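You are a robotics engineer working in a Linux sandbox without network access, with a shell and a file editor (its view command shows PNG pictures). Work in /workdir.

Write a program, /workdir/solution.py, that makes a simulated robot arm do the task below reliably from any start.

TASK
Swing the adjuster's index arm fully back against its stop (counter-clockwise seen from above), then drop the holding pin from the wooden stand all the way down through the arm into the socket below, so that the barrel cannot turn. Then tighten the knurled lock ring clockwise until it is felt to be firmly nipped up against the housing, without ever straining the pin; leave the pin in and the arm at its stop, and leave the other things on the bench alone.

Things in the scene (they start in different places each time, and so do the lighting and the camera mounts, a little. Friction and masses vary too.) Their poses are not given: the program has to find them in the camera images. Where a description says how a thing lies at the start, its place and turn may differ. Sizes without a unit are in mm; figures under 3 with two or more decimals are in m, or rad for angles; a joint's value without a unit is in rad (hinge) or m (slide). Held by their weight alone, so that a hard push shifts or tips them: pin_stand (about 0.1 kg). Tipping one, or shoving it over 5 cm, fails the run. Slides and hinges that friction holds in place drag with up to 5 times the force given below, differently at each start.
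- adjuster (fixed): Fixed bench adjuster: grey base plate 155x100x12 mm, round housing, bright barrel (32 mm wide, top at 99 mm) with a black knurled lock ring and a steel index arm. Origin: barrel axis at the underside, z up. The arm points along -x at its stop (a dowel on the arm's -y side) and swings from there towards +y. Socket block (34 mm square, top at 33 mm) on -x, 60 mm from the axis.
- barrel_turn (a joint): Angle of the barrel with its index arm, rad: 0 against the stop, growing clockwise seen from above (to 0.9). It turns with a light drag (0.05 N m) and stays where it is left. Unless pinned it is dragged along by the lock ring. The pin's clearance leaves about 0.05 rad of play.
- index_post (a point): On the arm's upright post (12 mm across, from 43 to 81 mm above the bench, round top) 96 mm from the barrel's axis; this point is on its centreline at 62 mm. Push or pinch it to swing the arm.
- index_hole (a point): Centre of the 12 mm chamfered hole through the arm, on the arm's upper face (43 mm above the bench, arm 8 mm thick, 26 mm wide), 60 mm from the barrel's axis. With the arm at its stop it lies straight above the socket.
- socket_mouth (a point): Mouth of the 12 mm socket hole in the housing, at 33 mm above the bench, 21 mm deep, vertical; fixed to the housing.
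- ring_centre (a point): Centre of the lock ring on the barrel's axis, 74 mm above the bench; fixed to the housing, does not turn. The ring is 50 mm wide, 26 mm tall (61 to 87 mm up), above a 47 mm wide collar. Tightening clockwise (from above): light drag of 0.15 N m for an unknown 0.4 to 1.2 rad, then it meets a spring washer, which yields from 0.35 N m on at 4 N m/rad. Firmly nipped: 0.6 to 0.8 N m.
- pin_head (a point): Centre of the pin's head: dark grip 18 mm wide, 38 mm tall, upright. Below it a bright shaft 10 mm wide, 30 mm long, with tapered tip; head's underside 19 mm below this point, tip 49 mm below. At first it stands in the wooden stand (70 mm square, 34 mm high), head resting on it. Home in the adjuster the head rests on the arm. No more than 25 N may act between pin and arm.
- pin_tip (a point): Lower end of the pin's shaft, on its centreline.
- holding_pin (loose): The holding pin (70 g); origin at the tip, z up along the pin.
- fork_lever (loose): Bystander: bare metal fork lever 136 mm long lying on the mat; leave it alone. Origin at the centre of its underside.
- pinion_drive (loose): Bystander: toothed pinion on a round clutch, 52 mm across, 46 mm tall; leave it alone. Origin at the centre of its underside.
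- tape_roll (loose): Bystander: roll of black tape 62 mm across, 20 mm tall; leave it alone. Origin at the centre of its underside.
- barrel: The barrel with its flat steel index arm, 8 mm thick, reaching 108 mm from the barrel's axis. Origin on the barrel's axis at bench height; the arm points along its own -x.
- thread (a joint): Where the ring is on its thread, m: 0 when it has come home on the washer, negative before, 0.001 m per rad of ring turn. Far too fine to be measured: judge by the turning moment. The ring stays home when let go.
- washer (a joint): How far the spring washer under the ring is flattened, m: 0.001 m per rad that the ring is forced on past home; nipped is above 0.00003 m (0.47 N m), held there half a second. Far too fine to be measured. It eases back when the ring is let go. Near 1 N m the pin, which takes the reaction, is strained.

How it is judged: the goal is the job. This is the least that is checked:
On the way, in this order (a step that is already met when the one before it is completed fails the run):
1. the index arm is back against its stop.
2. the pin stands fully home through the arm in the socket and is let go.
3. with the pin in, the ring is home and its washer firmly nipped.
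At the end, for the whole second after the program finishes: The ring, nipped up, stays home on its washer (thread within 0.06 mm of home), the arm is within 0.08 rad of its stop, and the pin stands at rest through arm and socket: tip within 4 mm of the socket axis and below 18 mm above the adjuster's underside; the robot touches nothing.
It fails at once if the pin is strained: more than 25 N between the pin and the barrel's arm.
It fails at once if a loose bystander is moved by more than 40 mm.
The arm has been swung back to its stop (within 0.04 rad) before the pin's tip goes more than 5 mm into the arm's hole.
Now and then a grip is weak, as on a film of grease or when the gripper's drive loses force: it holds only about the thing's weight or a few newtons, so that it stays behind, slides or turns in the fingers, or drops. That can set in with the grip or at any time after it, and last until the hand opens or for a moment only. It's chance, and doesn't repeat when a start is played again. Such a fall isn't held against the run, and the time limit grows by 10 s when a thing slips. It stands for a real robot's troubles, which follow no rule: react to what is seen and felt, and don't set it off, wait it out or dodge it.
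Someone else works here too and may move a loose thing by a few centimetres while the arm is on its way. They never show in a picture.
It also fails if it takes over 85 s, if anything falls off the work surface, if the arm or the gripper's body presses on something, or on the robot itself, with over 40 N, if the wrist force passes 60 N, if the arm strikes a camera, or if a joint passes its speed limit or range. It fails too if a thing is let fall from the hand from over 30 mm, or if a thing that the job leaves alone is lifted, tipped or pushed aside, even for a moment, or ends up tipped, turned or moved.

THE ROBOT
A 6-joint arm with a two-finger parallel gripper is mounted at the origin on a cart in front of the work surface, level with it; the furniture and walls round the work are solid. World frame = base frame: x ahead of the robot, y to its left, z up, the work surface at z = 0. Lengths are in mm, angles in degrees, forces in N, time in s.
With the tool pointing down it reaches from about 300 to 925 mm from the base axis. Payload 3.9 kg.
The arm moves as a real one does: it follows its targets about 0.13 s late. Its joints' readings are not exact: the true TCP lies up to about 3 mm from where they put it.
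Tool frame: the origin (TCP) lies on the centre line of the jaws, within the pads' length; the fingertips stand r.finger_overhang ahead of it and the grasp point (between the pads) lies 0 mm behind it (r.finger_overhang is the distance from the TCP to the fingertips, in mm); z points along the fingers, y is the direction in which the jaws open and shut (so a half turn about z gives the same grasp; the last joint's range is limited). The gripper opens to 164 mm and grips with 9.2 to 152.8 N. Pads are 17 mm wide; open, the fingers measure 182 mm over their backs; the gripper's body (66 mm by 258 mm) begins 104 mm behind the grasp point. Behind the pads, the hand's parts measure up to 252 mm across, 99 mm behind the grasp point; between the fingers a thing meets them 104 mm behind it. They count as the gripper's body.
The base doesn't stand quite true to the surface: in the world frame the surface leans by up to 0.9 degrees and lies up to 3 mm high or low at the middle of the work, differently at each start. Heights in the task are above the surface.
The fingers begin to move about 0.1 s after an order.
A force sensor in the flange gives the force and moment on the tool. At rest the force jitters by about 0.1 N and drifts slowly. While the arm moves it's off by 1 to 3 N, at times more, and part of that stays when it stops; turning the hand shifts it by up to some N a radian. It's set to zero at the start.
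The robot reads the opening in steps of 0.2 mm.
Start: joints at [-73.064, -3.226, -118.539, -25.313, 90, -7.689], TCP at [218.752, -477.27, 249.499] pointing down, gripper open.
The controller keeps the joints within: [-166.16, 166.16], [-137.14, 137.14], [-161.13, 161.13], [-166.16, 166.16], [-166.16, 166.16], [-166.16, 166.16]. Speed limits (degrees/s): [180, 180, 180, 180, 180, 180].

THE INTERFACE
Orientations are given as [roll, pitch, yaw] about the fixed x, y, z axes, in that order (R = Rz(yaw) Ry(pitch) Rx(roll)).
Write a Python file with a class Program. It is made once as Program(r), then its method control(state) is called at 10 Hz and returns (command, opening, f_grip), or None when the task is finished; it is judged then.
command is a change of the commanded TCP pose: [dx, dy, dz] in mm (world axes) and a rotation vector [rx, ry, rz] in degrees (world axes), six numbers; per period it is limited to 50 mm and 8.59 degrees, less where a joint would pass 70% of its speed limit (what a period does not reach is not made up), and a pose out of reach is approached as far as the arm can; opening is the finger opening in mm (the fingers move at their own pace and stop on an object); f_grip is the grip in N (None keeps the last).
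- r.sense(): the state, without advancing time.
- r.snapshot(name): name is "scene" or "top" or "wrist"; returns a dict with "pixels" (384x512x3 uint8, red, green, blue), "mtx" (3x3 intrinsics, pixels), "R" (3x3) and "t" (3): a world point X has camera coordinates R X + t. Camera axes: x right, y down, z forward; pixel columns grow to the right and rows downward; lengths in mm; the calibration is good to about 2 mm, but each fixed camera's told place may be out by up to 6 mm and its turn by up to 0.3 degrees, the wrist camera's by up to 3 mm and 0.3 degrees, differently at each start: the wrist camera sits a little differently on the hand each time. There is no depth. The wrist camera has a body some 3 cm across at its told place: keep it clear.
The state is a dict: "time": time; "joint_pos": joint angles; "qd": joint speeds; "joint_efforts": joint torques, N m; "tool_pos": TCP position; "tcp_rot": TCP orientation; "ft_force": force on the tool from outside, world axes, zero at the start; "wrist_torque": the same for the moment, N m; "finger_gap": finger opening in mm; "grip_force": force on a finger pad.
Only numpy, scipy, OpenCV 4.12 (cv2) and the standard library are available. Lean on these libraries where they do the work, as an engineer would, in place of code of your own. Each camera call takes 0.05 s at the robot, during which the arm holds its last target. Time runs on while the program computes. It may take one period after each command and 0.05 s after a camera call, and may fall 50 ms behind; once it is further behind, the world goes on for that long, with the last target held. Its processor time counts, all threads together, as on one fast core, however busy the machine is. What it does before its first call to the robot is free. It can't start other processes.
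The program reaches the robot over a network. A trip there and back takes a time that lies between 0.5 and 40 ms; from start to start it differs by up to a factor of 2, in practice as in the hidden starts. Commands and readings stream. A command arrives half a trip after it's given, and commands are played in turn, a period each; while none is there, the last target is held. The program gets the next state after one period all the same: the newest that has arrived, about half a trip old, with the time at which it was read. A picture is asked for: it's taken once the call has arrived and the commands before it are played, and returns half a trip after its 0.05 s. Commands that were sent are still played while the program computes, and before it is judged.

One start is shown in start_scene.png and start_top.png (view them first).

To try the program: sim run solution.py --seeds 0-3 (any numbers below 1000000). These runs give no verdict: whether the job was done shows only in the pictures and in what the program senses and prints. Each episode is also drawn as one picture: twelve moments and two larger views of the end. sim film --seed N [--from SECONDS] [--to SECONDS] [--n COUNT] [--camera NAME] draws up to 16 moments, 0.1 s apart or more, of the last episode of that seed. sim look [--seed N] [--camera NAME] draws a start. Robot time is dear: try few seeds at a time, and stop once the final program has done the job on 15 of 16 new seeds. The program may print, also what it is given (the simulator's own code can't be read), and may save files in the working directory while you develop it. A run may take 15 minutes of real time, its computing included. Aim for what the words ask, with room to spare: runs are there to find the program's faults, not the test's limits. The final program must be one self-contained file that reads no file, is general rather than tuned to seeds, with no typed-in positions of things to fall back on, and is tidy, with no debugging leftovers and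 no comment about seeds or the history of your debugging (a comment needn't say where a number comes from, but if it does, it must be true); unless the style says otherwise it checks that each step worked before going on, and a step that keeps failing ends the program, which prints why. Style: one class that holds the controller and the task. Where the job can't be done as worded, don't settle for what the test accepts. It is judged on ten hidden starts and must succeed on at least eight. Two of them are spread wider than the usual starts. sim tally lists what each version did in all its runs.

View /workdir/start_scene.png

View /workdir/start_top.png

```bash
cd /workdir; ls -la; sim --help; nproc; python3 -c "import cv2,scipy,numpy;print(cv2.__version__,scipy.__version__,numpy.__version__)"
```

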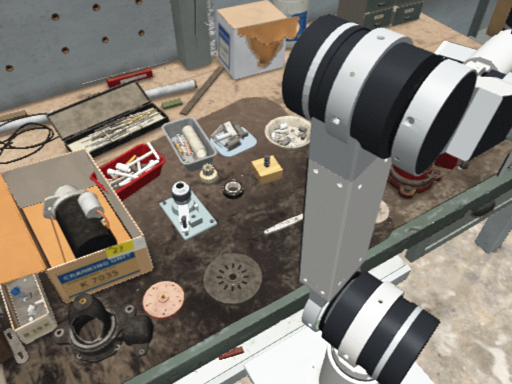

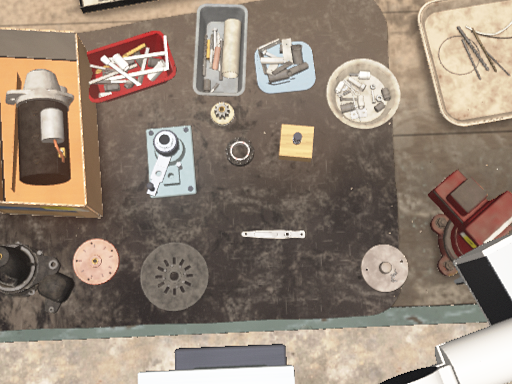

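```text
total 660
drwxr-xr-x  3 agent agent   4096 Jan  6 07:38 .
drwxr-xr-x 23 root  root    4096 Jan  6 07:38 ..
drwxr-xr-x  2 agent agent   4096 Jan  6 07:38 pics
-rw-r--r--  1 agent agent 344772 Jan  1  1970 start_scene.png
-rw-r--r--  1 agent agent 315094 Jan  1  1970 start_top.png
usage: sim [-h] {run,look,film,tally} ...

positional arguments:
  {run,look,film,tally}

options:
  -h, --help            show this help message and exit
4
4.12.0 1.16.1 2.3.5
```

```bash
cd /workdir; for c in run look film tally; do sim $c --help; done; for s in 1 2 3 4 5 6; do sim look --seed $s --camera top; done; sim look --seed 1 --camera wrist; ls pics
```

```text
usage: sim run [-h] [--seeds SEEDS] [--film] program

positional arguments:
  program

options:
  -h, --help     show this help message and exit
  --seeds SEEDS
  --film
usage: sim look [-h] [--seed SEED] [--camera CAMERA]

options:
  -h, --help       show this help message and exit
  --seed SEED
  --camera CAMERA
usage: sim film [-h] [--seed SEED] [--from START] [--to STOP] [--n N]
                [--camera CAMERA]

options:
  -h, --help       show this help message and exit
  --seed SEED
  --from START
  --to STOP
  --n N
  --camera CAMERA
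usage: sim tally [-h] [program]

positional arguments:
  program

options:
  -h, --help  show this help message and exit
picture: /workdir/pics/look_1.png
picture: /workdir/pics/look_2.png
picture: /workdir/pics/look_3.png
picture: /workdir/pics/look_4.png
picture: /workdir/pics/look_5.png
picture: /workdir/pics/look_6.png
picture: /workdir/pics/look_7.png
look_1.png
look_2.png
look_3.png
look_4.png
look_5.png
look_6.png
look_7.png
```

```bash
cd /workdir; python3 -c "
import cv2,numpy as np
ims=[cv2.imread(f'pics/look_{i}.png') for i in range(1,8)]
print([i.shape for i in ims])
cv2.imwrite('m.png',np.vstack([np.hstack(ims[:3]),np.hstack(ims[3:6])]))"
```

View /workdir/m.png

View /workdir/pics/look_7.png

```text
[(384, 512, 3), (384, 512, 3), (384, 512, 3), (384, 512, 3), (384, 512, 3), (384, 512, 3), (384, 512, 3)]
```

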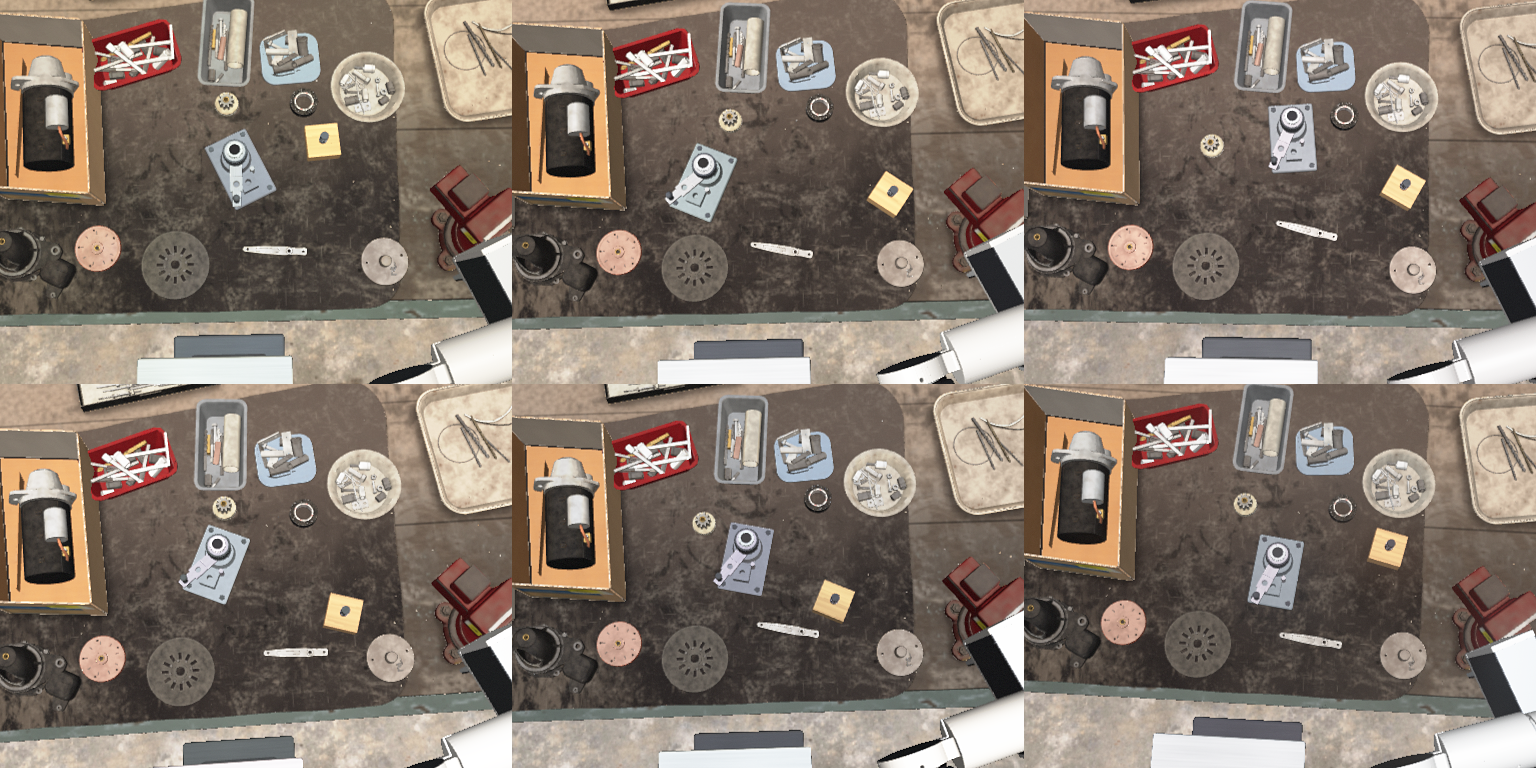

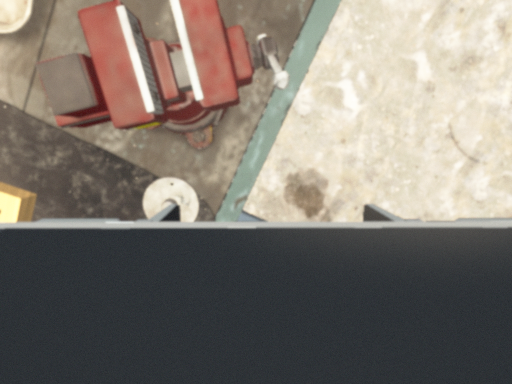

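```bash
cd /workdir; mkdir -p d; cat > p0.py <<'E'
import numpy as np, pickle
np.set_printoptions(precision=3,suppress=True)
class Program:
    def __init__(s,r):
        s.r=r; print(r.finger_overhang,[a for a in dir(r) if a[0]!='_']); st=r.sense(); print(st)
        for n in ('top','scene','wrist'):
            c=r.snapshot(n); print(n,c['mtx'],c['R'],c['t'],-c['R'].T@c['t'],c.keys())
        from scipy.spatial.transform import Rotation as Ro
        T=np.array(st['tcp_rot']); T=T if T.shape==(3,3) else Ro.from_euler('xyz',T,degrees=True).as_matrix()
        print(T, T.T@(-c['R'].T@c['t']-st['tool_pos']), T.T@c['R'].T)
    def control(s,st): return None
E
sim run p0.py --seeds 1
```

```text
seed 1: ran (1.51 s)
  peaks (forces smoothed over 0.04 s; joint_speed as a share of its limit): {'wrist_N': 0.03, 'joint_speed': 0.0}
  printed:
    11.0 ['PlanningError', 'finger_overhang', 'sense', 'snapshot']
    {'time': 0.0, 'joint_pos': array([ -73.063,   -3.221, -118.542,  -25.29 ,   90.001,   -7.688]), 'qd': array([-0.026, -0.014, -0.088, -0.038,  0.106,  0.064]), 'joint_efforts': array([  0.363, -31.27 ,  33.272,  -7.847,   0.075,   0.049]), 'tool_pos': array([ 218.713, -477.13 ,  249.336]), 'tcp_rot': array([-179.995,    0.031,  -65.375]), 'ft_force': array([0., 0., 0.]), 'wrist_torque': array([0.009, 0.006, 0.003]), 'grip_force': 0.0, 'finger_gap': 164.052}
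    top [[637.404   0.    258.307]
     [  0.    637.404 186.173]
     [  0.      0.      1.   ]] [[-0.019 -1.     0.004]
     [-0.983  0.018 -0.181]
     [ 0.181 -0.008 -0.983]] [ -80.574  495.212 1286.586] [ 252.405  -79.701 1355.349] dict_keys(['pixels', 'mtx', 'R', 't'])
    scene [[448.459   0.    260.101]
     [  0.    448.459 185.689]
     [  0.      0.      1.   ]] [[-0.482 -0.876  0.002]
     [-0.636  0.348 -0.689]
     [ 0.603 -0.333 -0.725]] [193.2   408.899 901.998] [-191.07   327.541  935.058] dict_keys(['pixels', 'mtx', 'R', 't'])
    wrist [[267.804   0.    250.304]
     [  0.    267.804 187.278]
     [  0.      0.      1.   ]] [[-0.909 -0.416  0.   ]
     [-0.408  0.892  0.195]
     [-0.081  0.177 -0.981]] [ 20.397 489.508 579.023] [ 265.601 -530.433  472.651] dict_keys(['pixels', 'mtx', 'R', 't'])
    [[ 0.417 -0.909 -0.   ]
     [-0.909 -0.417  0.001]
     [-0.001 -0.    -1.   ]] [  67.872  -20.432 -223.35 ] [[-0.    -0.981 -0.194]
     [ 1.    -0.     0.   ]
     [-0.    -0.194  0.981]]
1 run
```

```bash
cd /workdir; cat > p1.py <<'E'
import numpy as np, pickle
from scipy.spatial.transform import Rotation as Ro
np.set_printoptions(precision=3,suppress=True)
def bp(c,uv,z):
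    o=-c['R'].T@c['t']; d=c['R'].T@np.linalg.solve(c['mtx'],[*uv,1]); return o+d*(z-o[2])/d[2]
class Program:
    def __init__(s,r):
        s.r=r; s.st=r.sense(); s.p=s.st['tool_pos'].copy(); s.R=Ro.from_euler('xyz',s.st['tcp_rot'],degrees=True); s.g=s.run(); s.op=164; s.log=[]; s.im=[]
    def control(s,st):
        s.st=st; s.log.append((st,s.p.copy()))
        c=next(s.g,None)
        if c is None:
            pickle.dump((s.log,s.im),open('d/p1.pk','wb')); return None
        return c,s.op,30
    def go(s,p,yaw,n=4):
        R=Ro.from_euler('xyz',[180,0,yaw],degrees=True); d=np.array(p)-s.p; w=(R*s.R.inv()).as_rotvec(degrees=True)
        N=int(max(np.linalg.norm(d)/25,np.linalg.norm(w)/5,3))+1
        u=np.linspace(0,1,N+1); u=np.diff(3*u*u-2*u**3)
        for k in u:
            s.p=s.p+d*k; yield np.r_[d*k,w*k]
        s.R=R
        for i in range(n): yield np.zeros(6)
    def snap(s,n='wrist'):
        s.im.append((n,s.r.snapshot(n),s.r.sense())); print(n,s.st['time'],s.st['tool_pos']-s.p,s.st['tcp_rot'],s.st['ft_force'],s.st['wrist_torque'],s.st['joint_pos'])
    def run(s):
        s.snap('top'); s.snap('scene'); c=s.im[0][1]
        a=bp(c,(234,149),99); b=bp(c,(324,138),72); print(a,b)
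        yield from s.go([a[0]-100,a[1],200],0); s.snap(); s.snap('scene')
        yield from s.go([a[0]-110,a[1],125],0); s.snap()
        yield from s.go([a[0]-40,a[1]-70,125],90); s.snap()
        yield from s.go([a[0]-110,a[1],125],0)
        yield from s.go([a[0]-40,a[1]+70,125],-90); s.snap()
        s.op=60
        yield from s.go([b[0]-40,b[1],125],0); s.snap()
        yield from s.go([b[0]-40,b[1],70],0); s.snap()
        s.op=18
        yield from s.go([b[0]-40,b[1],125],0); s.snap();s.snap('top');s.snap('scene')
E
sim run p1.py --seeds 1; python3 -c "
import pickle,cv2,numpy as np
l,im=pickle.load(open('d/p1.pk','rb'))
w=[c['pixels'][...,::-1] for n,c,s in im if n=='wrist']
w=[cv2.resize(x[:256,64:448],None,fx=2,fy=2,interpolation=cv2.INTER_CUBIC) for x in w]
cv2.imwrite('m.png',np.vstack([np.hstack(w[:2]),np.hstack(w[2:4])]))
cv2.imwrite('m2.png',np.vstack([np.hstack(w[4:6]),np.hstack([w[6],cv2.resize(im[-1][1]['pixels'][:341,:,::-1],(768,512))])]))"
```

View /workdir/m.png

View /workdir/m2.png

```text
seed 1: ran (15.84 s)
  peaks (forces smoothed over 0.04 s; joint_speed as a share of its limit): {'wrist_N': 3.01, 'joint_speed': 0.53}
  printed:
    top 0.0 [0. 0. 0.] [-179.995    0.031  -65.375] [0. 0. 0.] [0.009 0.006 0.003] [ -73.063   -3.221 -118.542  -25.29    90.001   -7.688]
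    scene 0.0 [0. 0. 0.] [-179.995    0.031  -65.375] [0. 0. 0.] [0.009 0.006 0.003] [ -73.063   -3.221 -118.542  -25.29    90.001   -7.688]
    [561.214 -41.545  99.   ] [ 587.99  -227.892   72.   ]
    wrist 2.6333 [-0.124 -0.277  0.16 ] [179.991  -0.031  -0.018] [ 1.704  5.808 -0.159] [0.056 0.004 0.107] [ -13.907   -8.249 -132.046  -33.829   89.999  -13.889]
    scene 2.6333 [-0.124 -0.277  0.16 ] [179.991  -0.031  -0.018] [ 1.704  5.808 -0.159] [0.056 0.004 0.107] [ -13.907   -8.249 -132.046  -33.829   89.999  -13.889]
    wrist 3.575 [0.638 0.006 0.81 ] [179.975  -0.098   0.04 ] [2.689 6.088 0.343] [ 0.039 -0.018  0.108] [ -14.156    0.256 -140.858  -51.214   90.     -14.196]
    wrist 5.8417 [-0.075 -0.078  0.097] [179.997  -0.026  89.999] [-4.571  9.989  0.125] [0.081 0.029 0.132] [ -19.676   10.183 -129.326  -49.503   90.026 -109.676]
    wrist 10.3167 [-0.08  -0.124  0.178] [-179.994   -0.027  -89.992] [-1.894 -1.201  0.204] [ 0.009  0.013 -0.023] [  -4.607    8.896 -130.998  -49.901   89.974   85.385]
    wrist 12.5833 [-0.016 -0.054  0.142] [179.963  -0.01    0.005] [2.121 6.461 0.195] [ 0.054 -0.021  0.104] [ -29.369   16.883 -119.852  -46.762   89.973  -29.374]
    wrist 13.45 [ 0.356 -0.35   0.664] [179.975  -0.069  -0.006] [2.539 5.785 0.627] [ 0.044 -0.029  0.108] [ -29.396   23.693 -122.706  -56.471   90.012  -29.389]
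    wrist 14.325 [-0.323  0.05  -0.538] [-179.974    0.024    0.007] [ 2.301  6.104 -0.235] [ 0.059 -0.018  0.101] [ -29.394   16.93  -119.887  -46.784   90.011  -29.401]
    top 14.325 [-0.323  0.05  -0.538] [-179.974    0.024    0.007] [ 2.301  6.104 -0.235] [ 0.059 -0.018  0.101] [ -29.394   16.93  -119.887  -46.784   90.011  -29.401]
    scene 14.325 [-0.323  0.05  -0.538] [-179.974    0.024    0.007] [ 2.301  6.104 -0.235] [ 0.059 -0.018  0.101] [ -29.394   16.93  -119.887  -46.784   90.011  -29.401]
seed 1 drawn, picture: /workdir/pics/film_2_1.png
1 run
```

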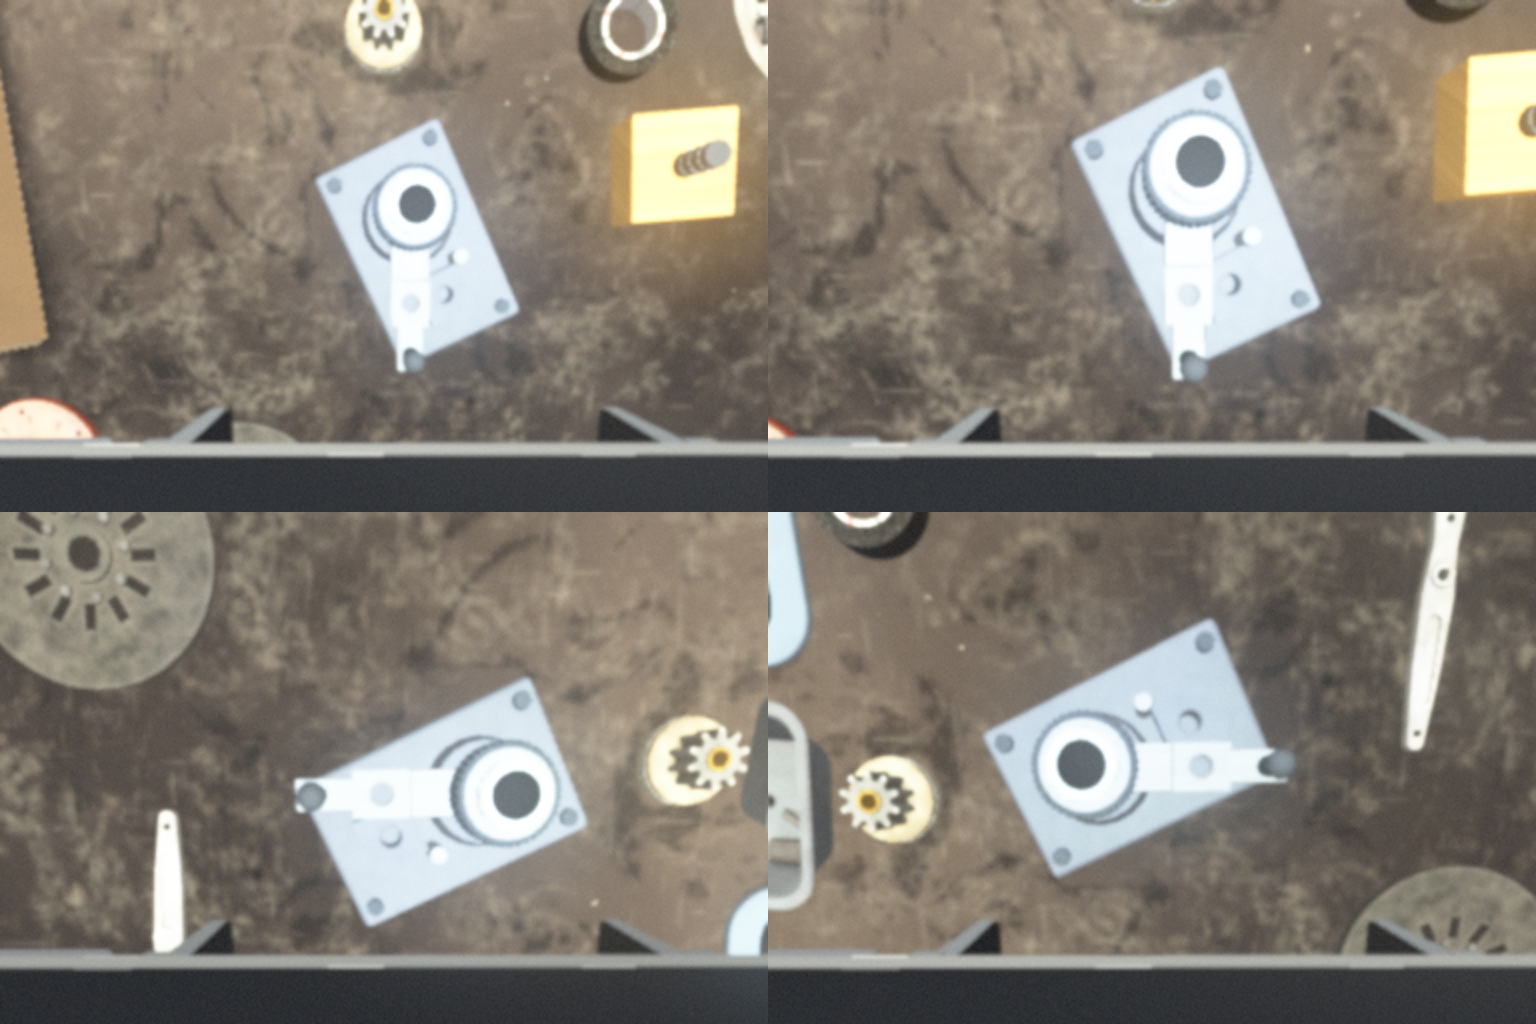

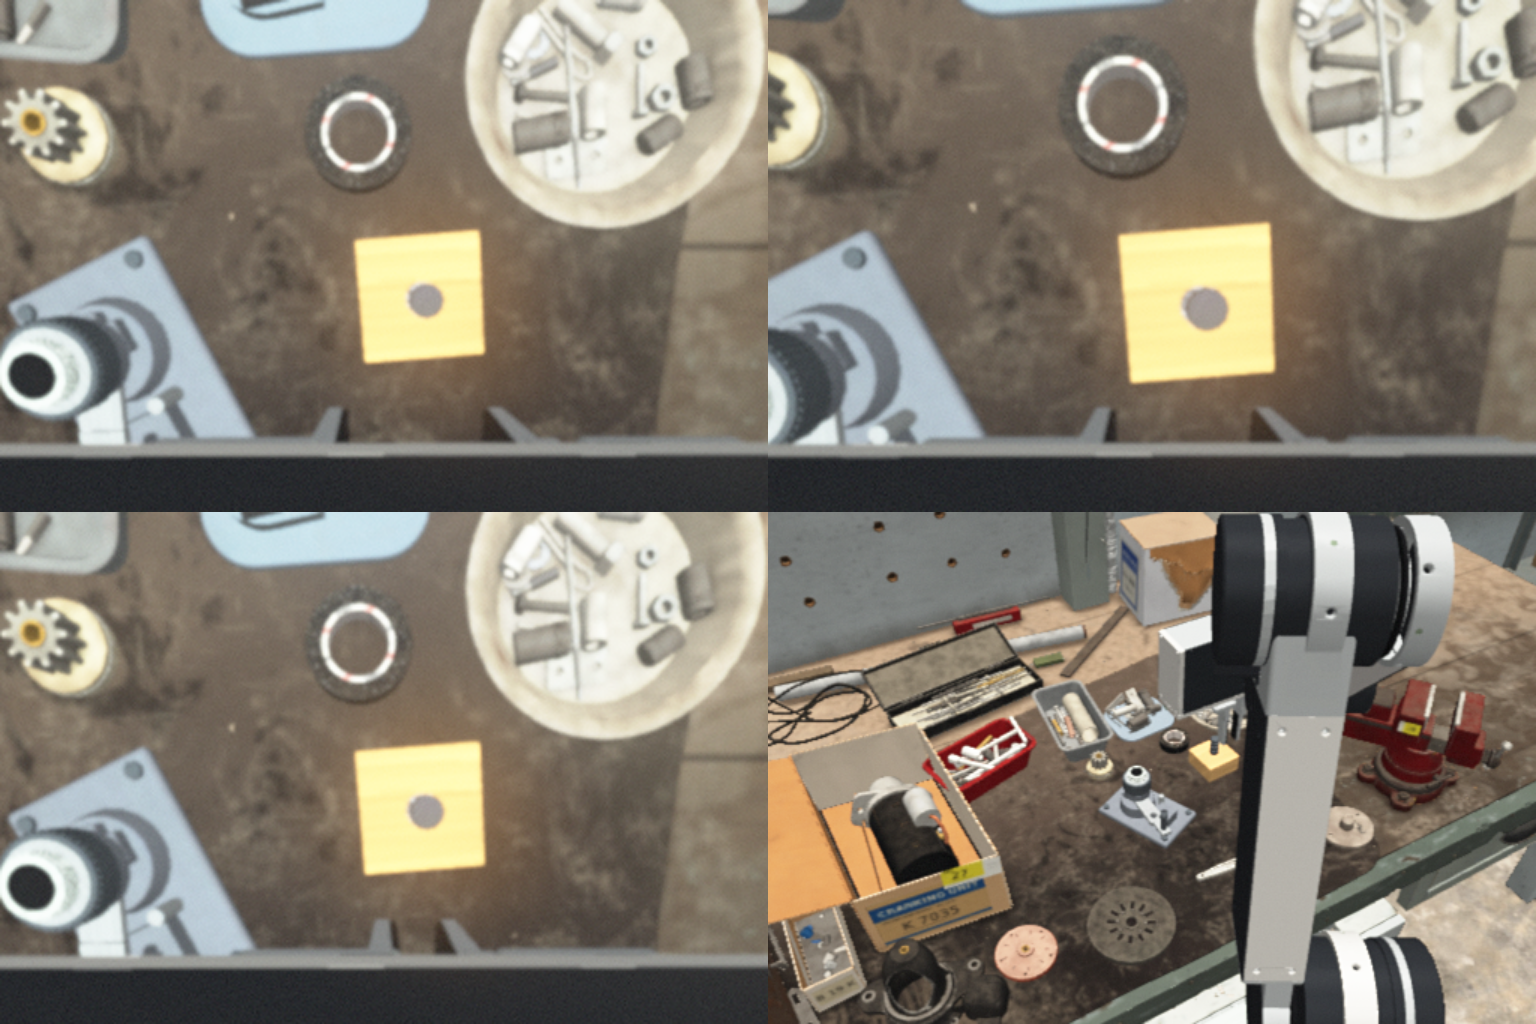

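```bash
cd /workdir; cat > a1.py <<'E'
import pickle,cv2,numpy as np
from scipy.spatial.transform import Rotation as Ro
np.set_printoptions(precision=3,suppress=True,linewidth=150)
l,im=pickle.load(open('d/p1.pk','rb'))
for n,c,st in im:
    if n=='wrist':
        T=Ro.from_euler('xyz',st['tcp_rot'],degrees=True).as_matrix()
        print(st['time'],T.T@(-c['R'].T@c['t']-st['tool_pos']), Ro.from_matrix(T.T@c['R'].T).as_euler('xyz',degrees=True))
for st,p in l[:45]: print(round(st['time'],3),st['tool_pos']-p,st['ft_force'],st['wrist_torque'])
for st,p in l[100:125]: print(round(st['time'],3),st['finger_gap'])
w=[c['pixels'][...,::-1] for n,c,s in im if n=='wrist']
cv2.imwrite('m.png',np.hstack([cv2.resize(w[1][20:200,200:350],None,fx=5,fy=5,interpolation=cv2.INTER_CUBIC),cv2.resize(w[3][20:200,160:340],None,fx=5,fy=5,interpolation=cv2.INTER_CUBIC)]))
E
python3 a1.py
```

View /workdir/m.png

```text
2.7 [  67.843  -20.441 -223.257] [-11.204   0.021  90.013]
3.6417 [  67.953  -20.509 -223.399] [-11.192   0.021  90.003]
5.9167 [  67.886  -20.444 -223.304] [-11.202   0.023  90.015]
10.3833 [  67.868  -20.405 -223.289] [-11.201   0.022  90.007]
12.65 [  67.881  -20.471 -223.31 ] [-11.2     0.03   90.014]
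13.525 [  67.915  -20.434 -223.327] [-11.198   0.023  90.01 ]
14.3917 [  67.835  -20.464 -223.156] [-11.209   0.015  90.011]
0.0 [0. 0. 0.] [0. 0. 0.] [0.009 0.006 0.003]
0.233 [-1.559 -2.833  0.516] [-0.366 -0.506 -0.397] [-0.028  0.046 -0.006]
0.333 [-4.835 -9.512  2.035] [-0.528 -1.27   0.612] [-0.141  0.064 -0.01 ]
0.433 [ -8.52  -15.879   2.501] [-0.712 -1.144 -0.038] [-0.12   0.072 -0.008]
0.533 [-11.791 -21.762   2.988] [-1.365 -0.282  0.53 ] [-0.11   0.054 -0.018]
0.633 [-14.59  -26.958   3.453] [-0.629 -0.093 -0.671] [-0.087  0.043  0.006]
0.733 [-17.    -31.575   4.021] [-0.491  0.141 -1.105] [-0.075  0.054  0.007]
0.833 [-19.007 -35.46    4.486] [-0.059 -0.151  0.416] [-0.069  0.033  0.014]
0.933 [-20.601 -38.614   4.853] [-0.224  0.61  -0.398] [-0.041  0.025  0.019]
1.033 [-21.784 -40.975   5.156] [0.51  0.196 1.215] [-0.035  0.012  0.027]
1.133 [-22.585 -42.557   5.311] [ 0.423  1.612 -0.105] [-0.006  0.006  0.036]
1.233 [-22.943 -43.357   5.384] [ 1.153  2.386 -0.233] [0.017 0.006 0.051]
1.333 [-22.944 -43.361   5.326] [2.475 2.324 0.722] [ 0.024 -0.008  0.035]
1.433 [-22.533 -42.6     5.254] [ 3.689  4.155 -1.182] [ 0.049 -0.021  0.053]
1.533 [-21.674 -41.071   5.54 ] [1.741 4.447 0.464] [ 0.067 -0.026  0.077]
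1.633 [-20.447 -38.67    5.393] [ 1.669  5.097 -0.583] [ 0.087 -0.043  0.067]
1.733 [-19.33  -35.196   4.404] [ 2.172  5.423 -0.457] [ 0.126 -0.036  0.086]
1.833 [-17.789 -30.917   3.382] [2.323 5.352 0.871] [ 0.125 -0.066  0.086]
1.933 [-15.29  -26.123   2.856] [ 3.534  5.998 -0.617] [ 0.124 -0.064  0.077]
2.033 [-12.342 -20.514   2.24 ] [ 2.801  6.56  -0.12 ] [ 0.149 -0.074  0.108]
2.133 [ -8.951 -14.067   1.491] [ 1.714  7.293 -0.274] [ 0.178 -0.074  0.108]
2.233 [-4.913 -6.917  0.701] [ 3.689  6.757 -0.282] [ 0.187 -0.099  0.112]
2.333 [-1.735 -1.968  0.26 ] [ 2.383  6.294 -0.002] [ 0.149 -0.065  0.092]
2.433 [-0.583 -0.499  0.17 ] [ 1.789  6.039 -0.12 ] [ 0.081 -0.018  0.111]
2.533 [-0.218 -0.255  0.175] [ 1.872  6.155 -0.066] [ 0.059 -0.005  0.1  ]
2.633 [-0.124 -0.277  0.16 ] [ 1.704  5.808 -0.159] [0.056 0.004 0.107]
2.875 [ 2.166 -0.392 11.646] [2.231 6.107 2.116] [ 0.051 -0.05   0.106]
2.975 [ 5.645 -0.388 29.733] [1.896 5.811 3.328] [ 0.041 -0.06   0.107]
3.075 [ 6.78  -0.071 35.548] [2.006 5.553 1.087] [ 0.052 -0.02   0.111]
3.175 [ 4.671  0.114 23.289] [ 2.252  5.543 -1.743] [ 0.05  -0.008  0.104]
3.275 [1.647 0.354 7.191] [ 2.168  6.038 -2.753] [0.049 0.025 0.103]
3.375 [0.777 0.369 1.917] [ 1.758  6.247 -0.558] [ 0.066 -0.003  0.106]
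3.475 [0.804 0.144 1.06 ] [2.536 5.987 0.434] [ 0.04  -0.032  0.101]
3.575 [0.638 0.006 0.81 ] [2.689 6.088 0.343] [ 0.039 -0.018  0.108]
3.742 [-0.273  0.443  0.469] [2.602 6.473 0.321] [ 0.06  -0.029  0.103]
3.842 [-2.257  1.843 -0.106] [1.843 6.544 0.249] [0.065 0.015 0.093]
3.942 [-4.109  3.351 -0.515] [ 1.723  6.421 -0.305] [0.09  0.006 0.093]
4.042 [-5.332  4.614 -0.483] [ 1.557  7.493 -0.166] [0.075 0.016 0.12 ]
4.142 [-6.325  5.688 -0.392] [1.575 7.931 0.28 ] [0.086 0.017 0.112]
4.242 [-7.039  6.501 -0.234] [ 1.409  7.762 -0.122] [0.076 0.005 0.113]
4.342 [-7.655  7.164 -0.182] [ 0.927  8.074 -0.072] [0.075 0.009 0.122]
4.442 [-8.174  7.653 -0.211] [0.803 8.225 0.45 ] [0.068 0.005 0.136]
4.542 [-8.473  7.934 -0.225] [0.649 9.156 0.368] [ 0.083 -0.006  0.138]
4.642 [-8.528  8.023 -0.181] [0.471 9.208 0.394] [ 0.086 -0.004  0.139]
4.742 [-8.469  7.908 -0.23 ] [0.056 9.828 0.047] [0.076 0.007 0.138]
10.483 164.052
10.583 156.891
10.683 143.003
10.783 128.247
10.883 113.274
10.983 98.518
11.083 83.54499999999999
11.183 68.57199999999999
11.283 60.977
11.383 60.108999999999995
11.483 60.108999999999995
11.583 60.108999999999995
11.683 60.108999999999995
11.783 59.891999999999996
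11.883 59.891999999999996
11.983 59.891999999999996
12.083 59.891999999999996
12.183 59.891999999999996
12.283 59.891999999999996
12.383 59.891999999999996
12.483 59.891999999999996
12.583 59.891999999999996
12.75 59.891999999999996
12.85 59.891999999999996
12.95 59.891999999999996
```

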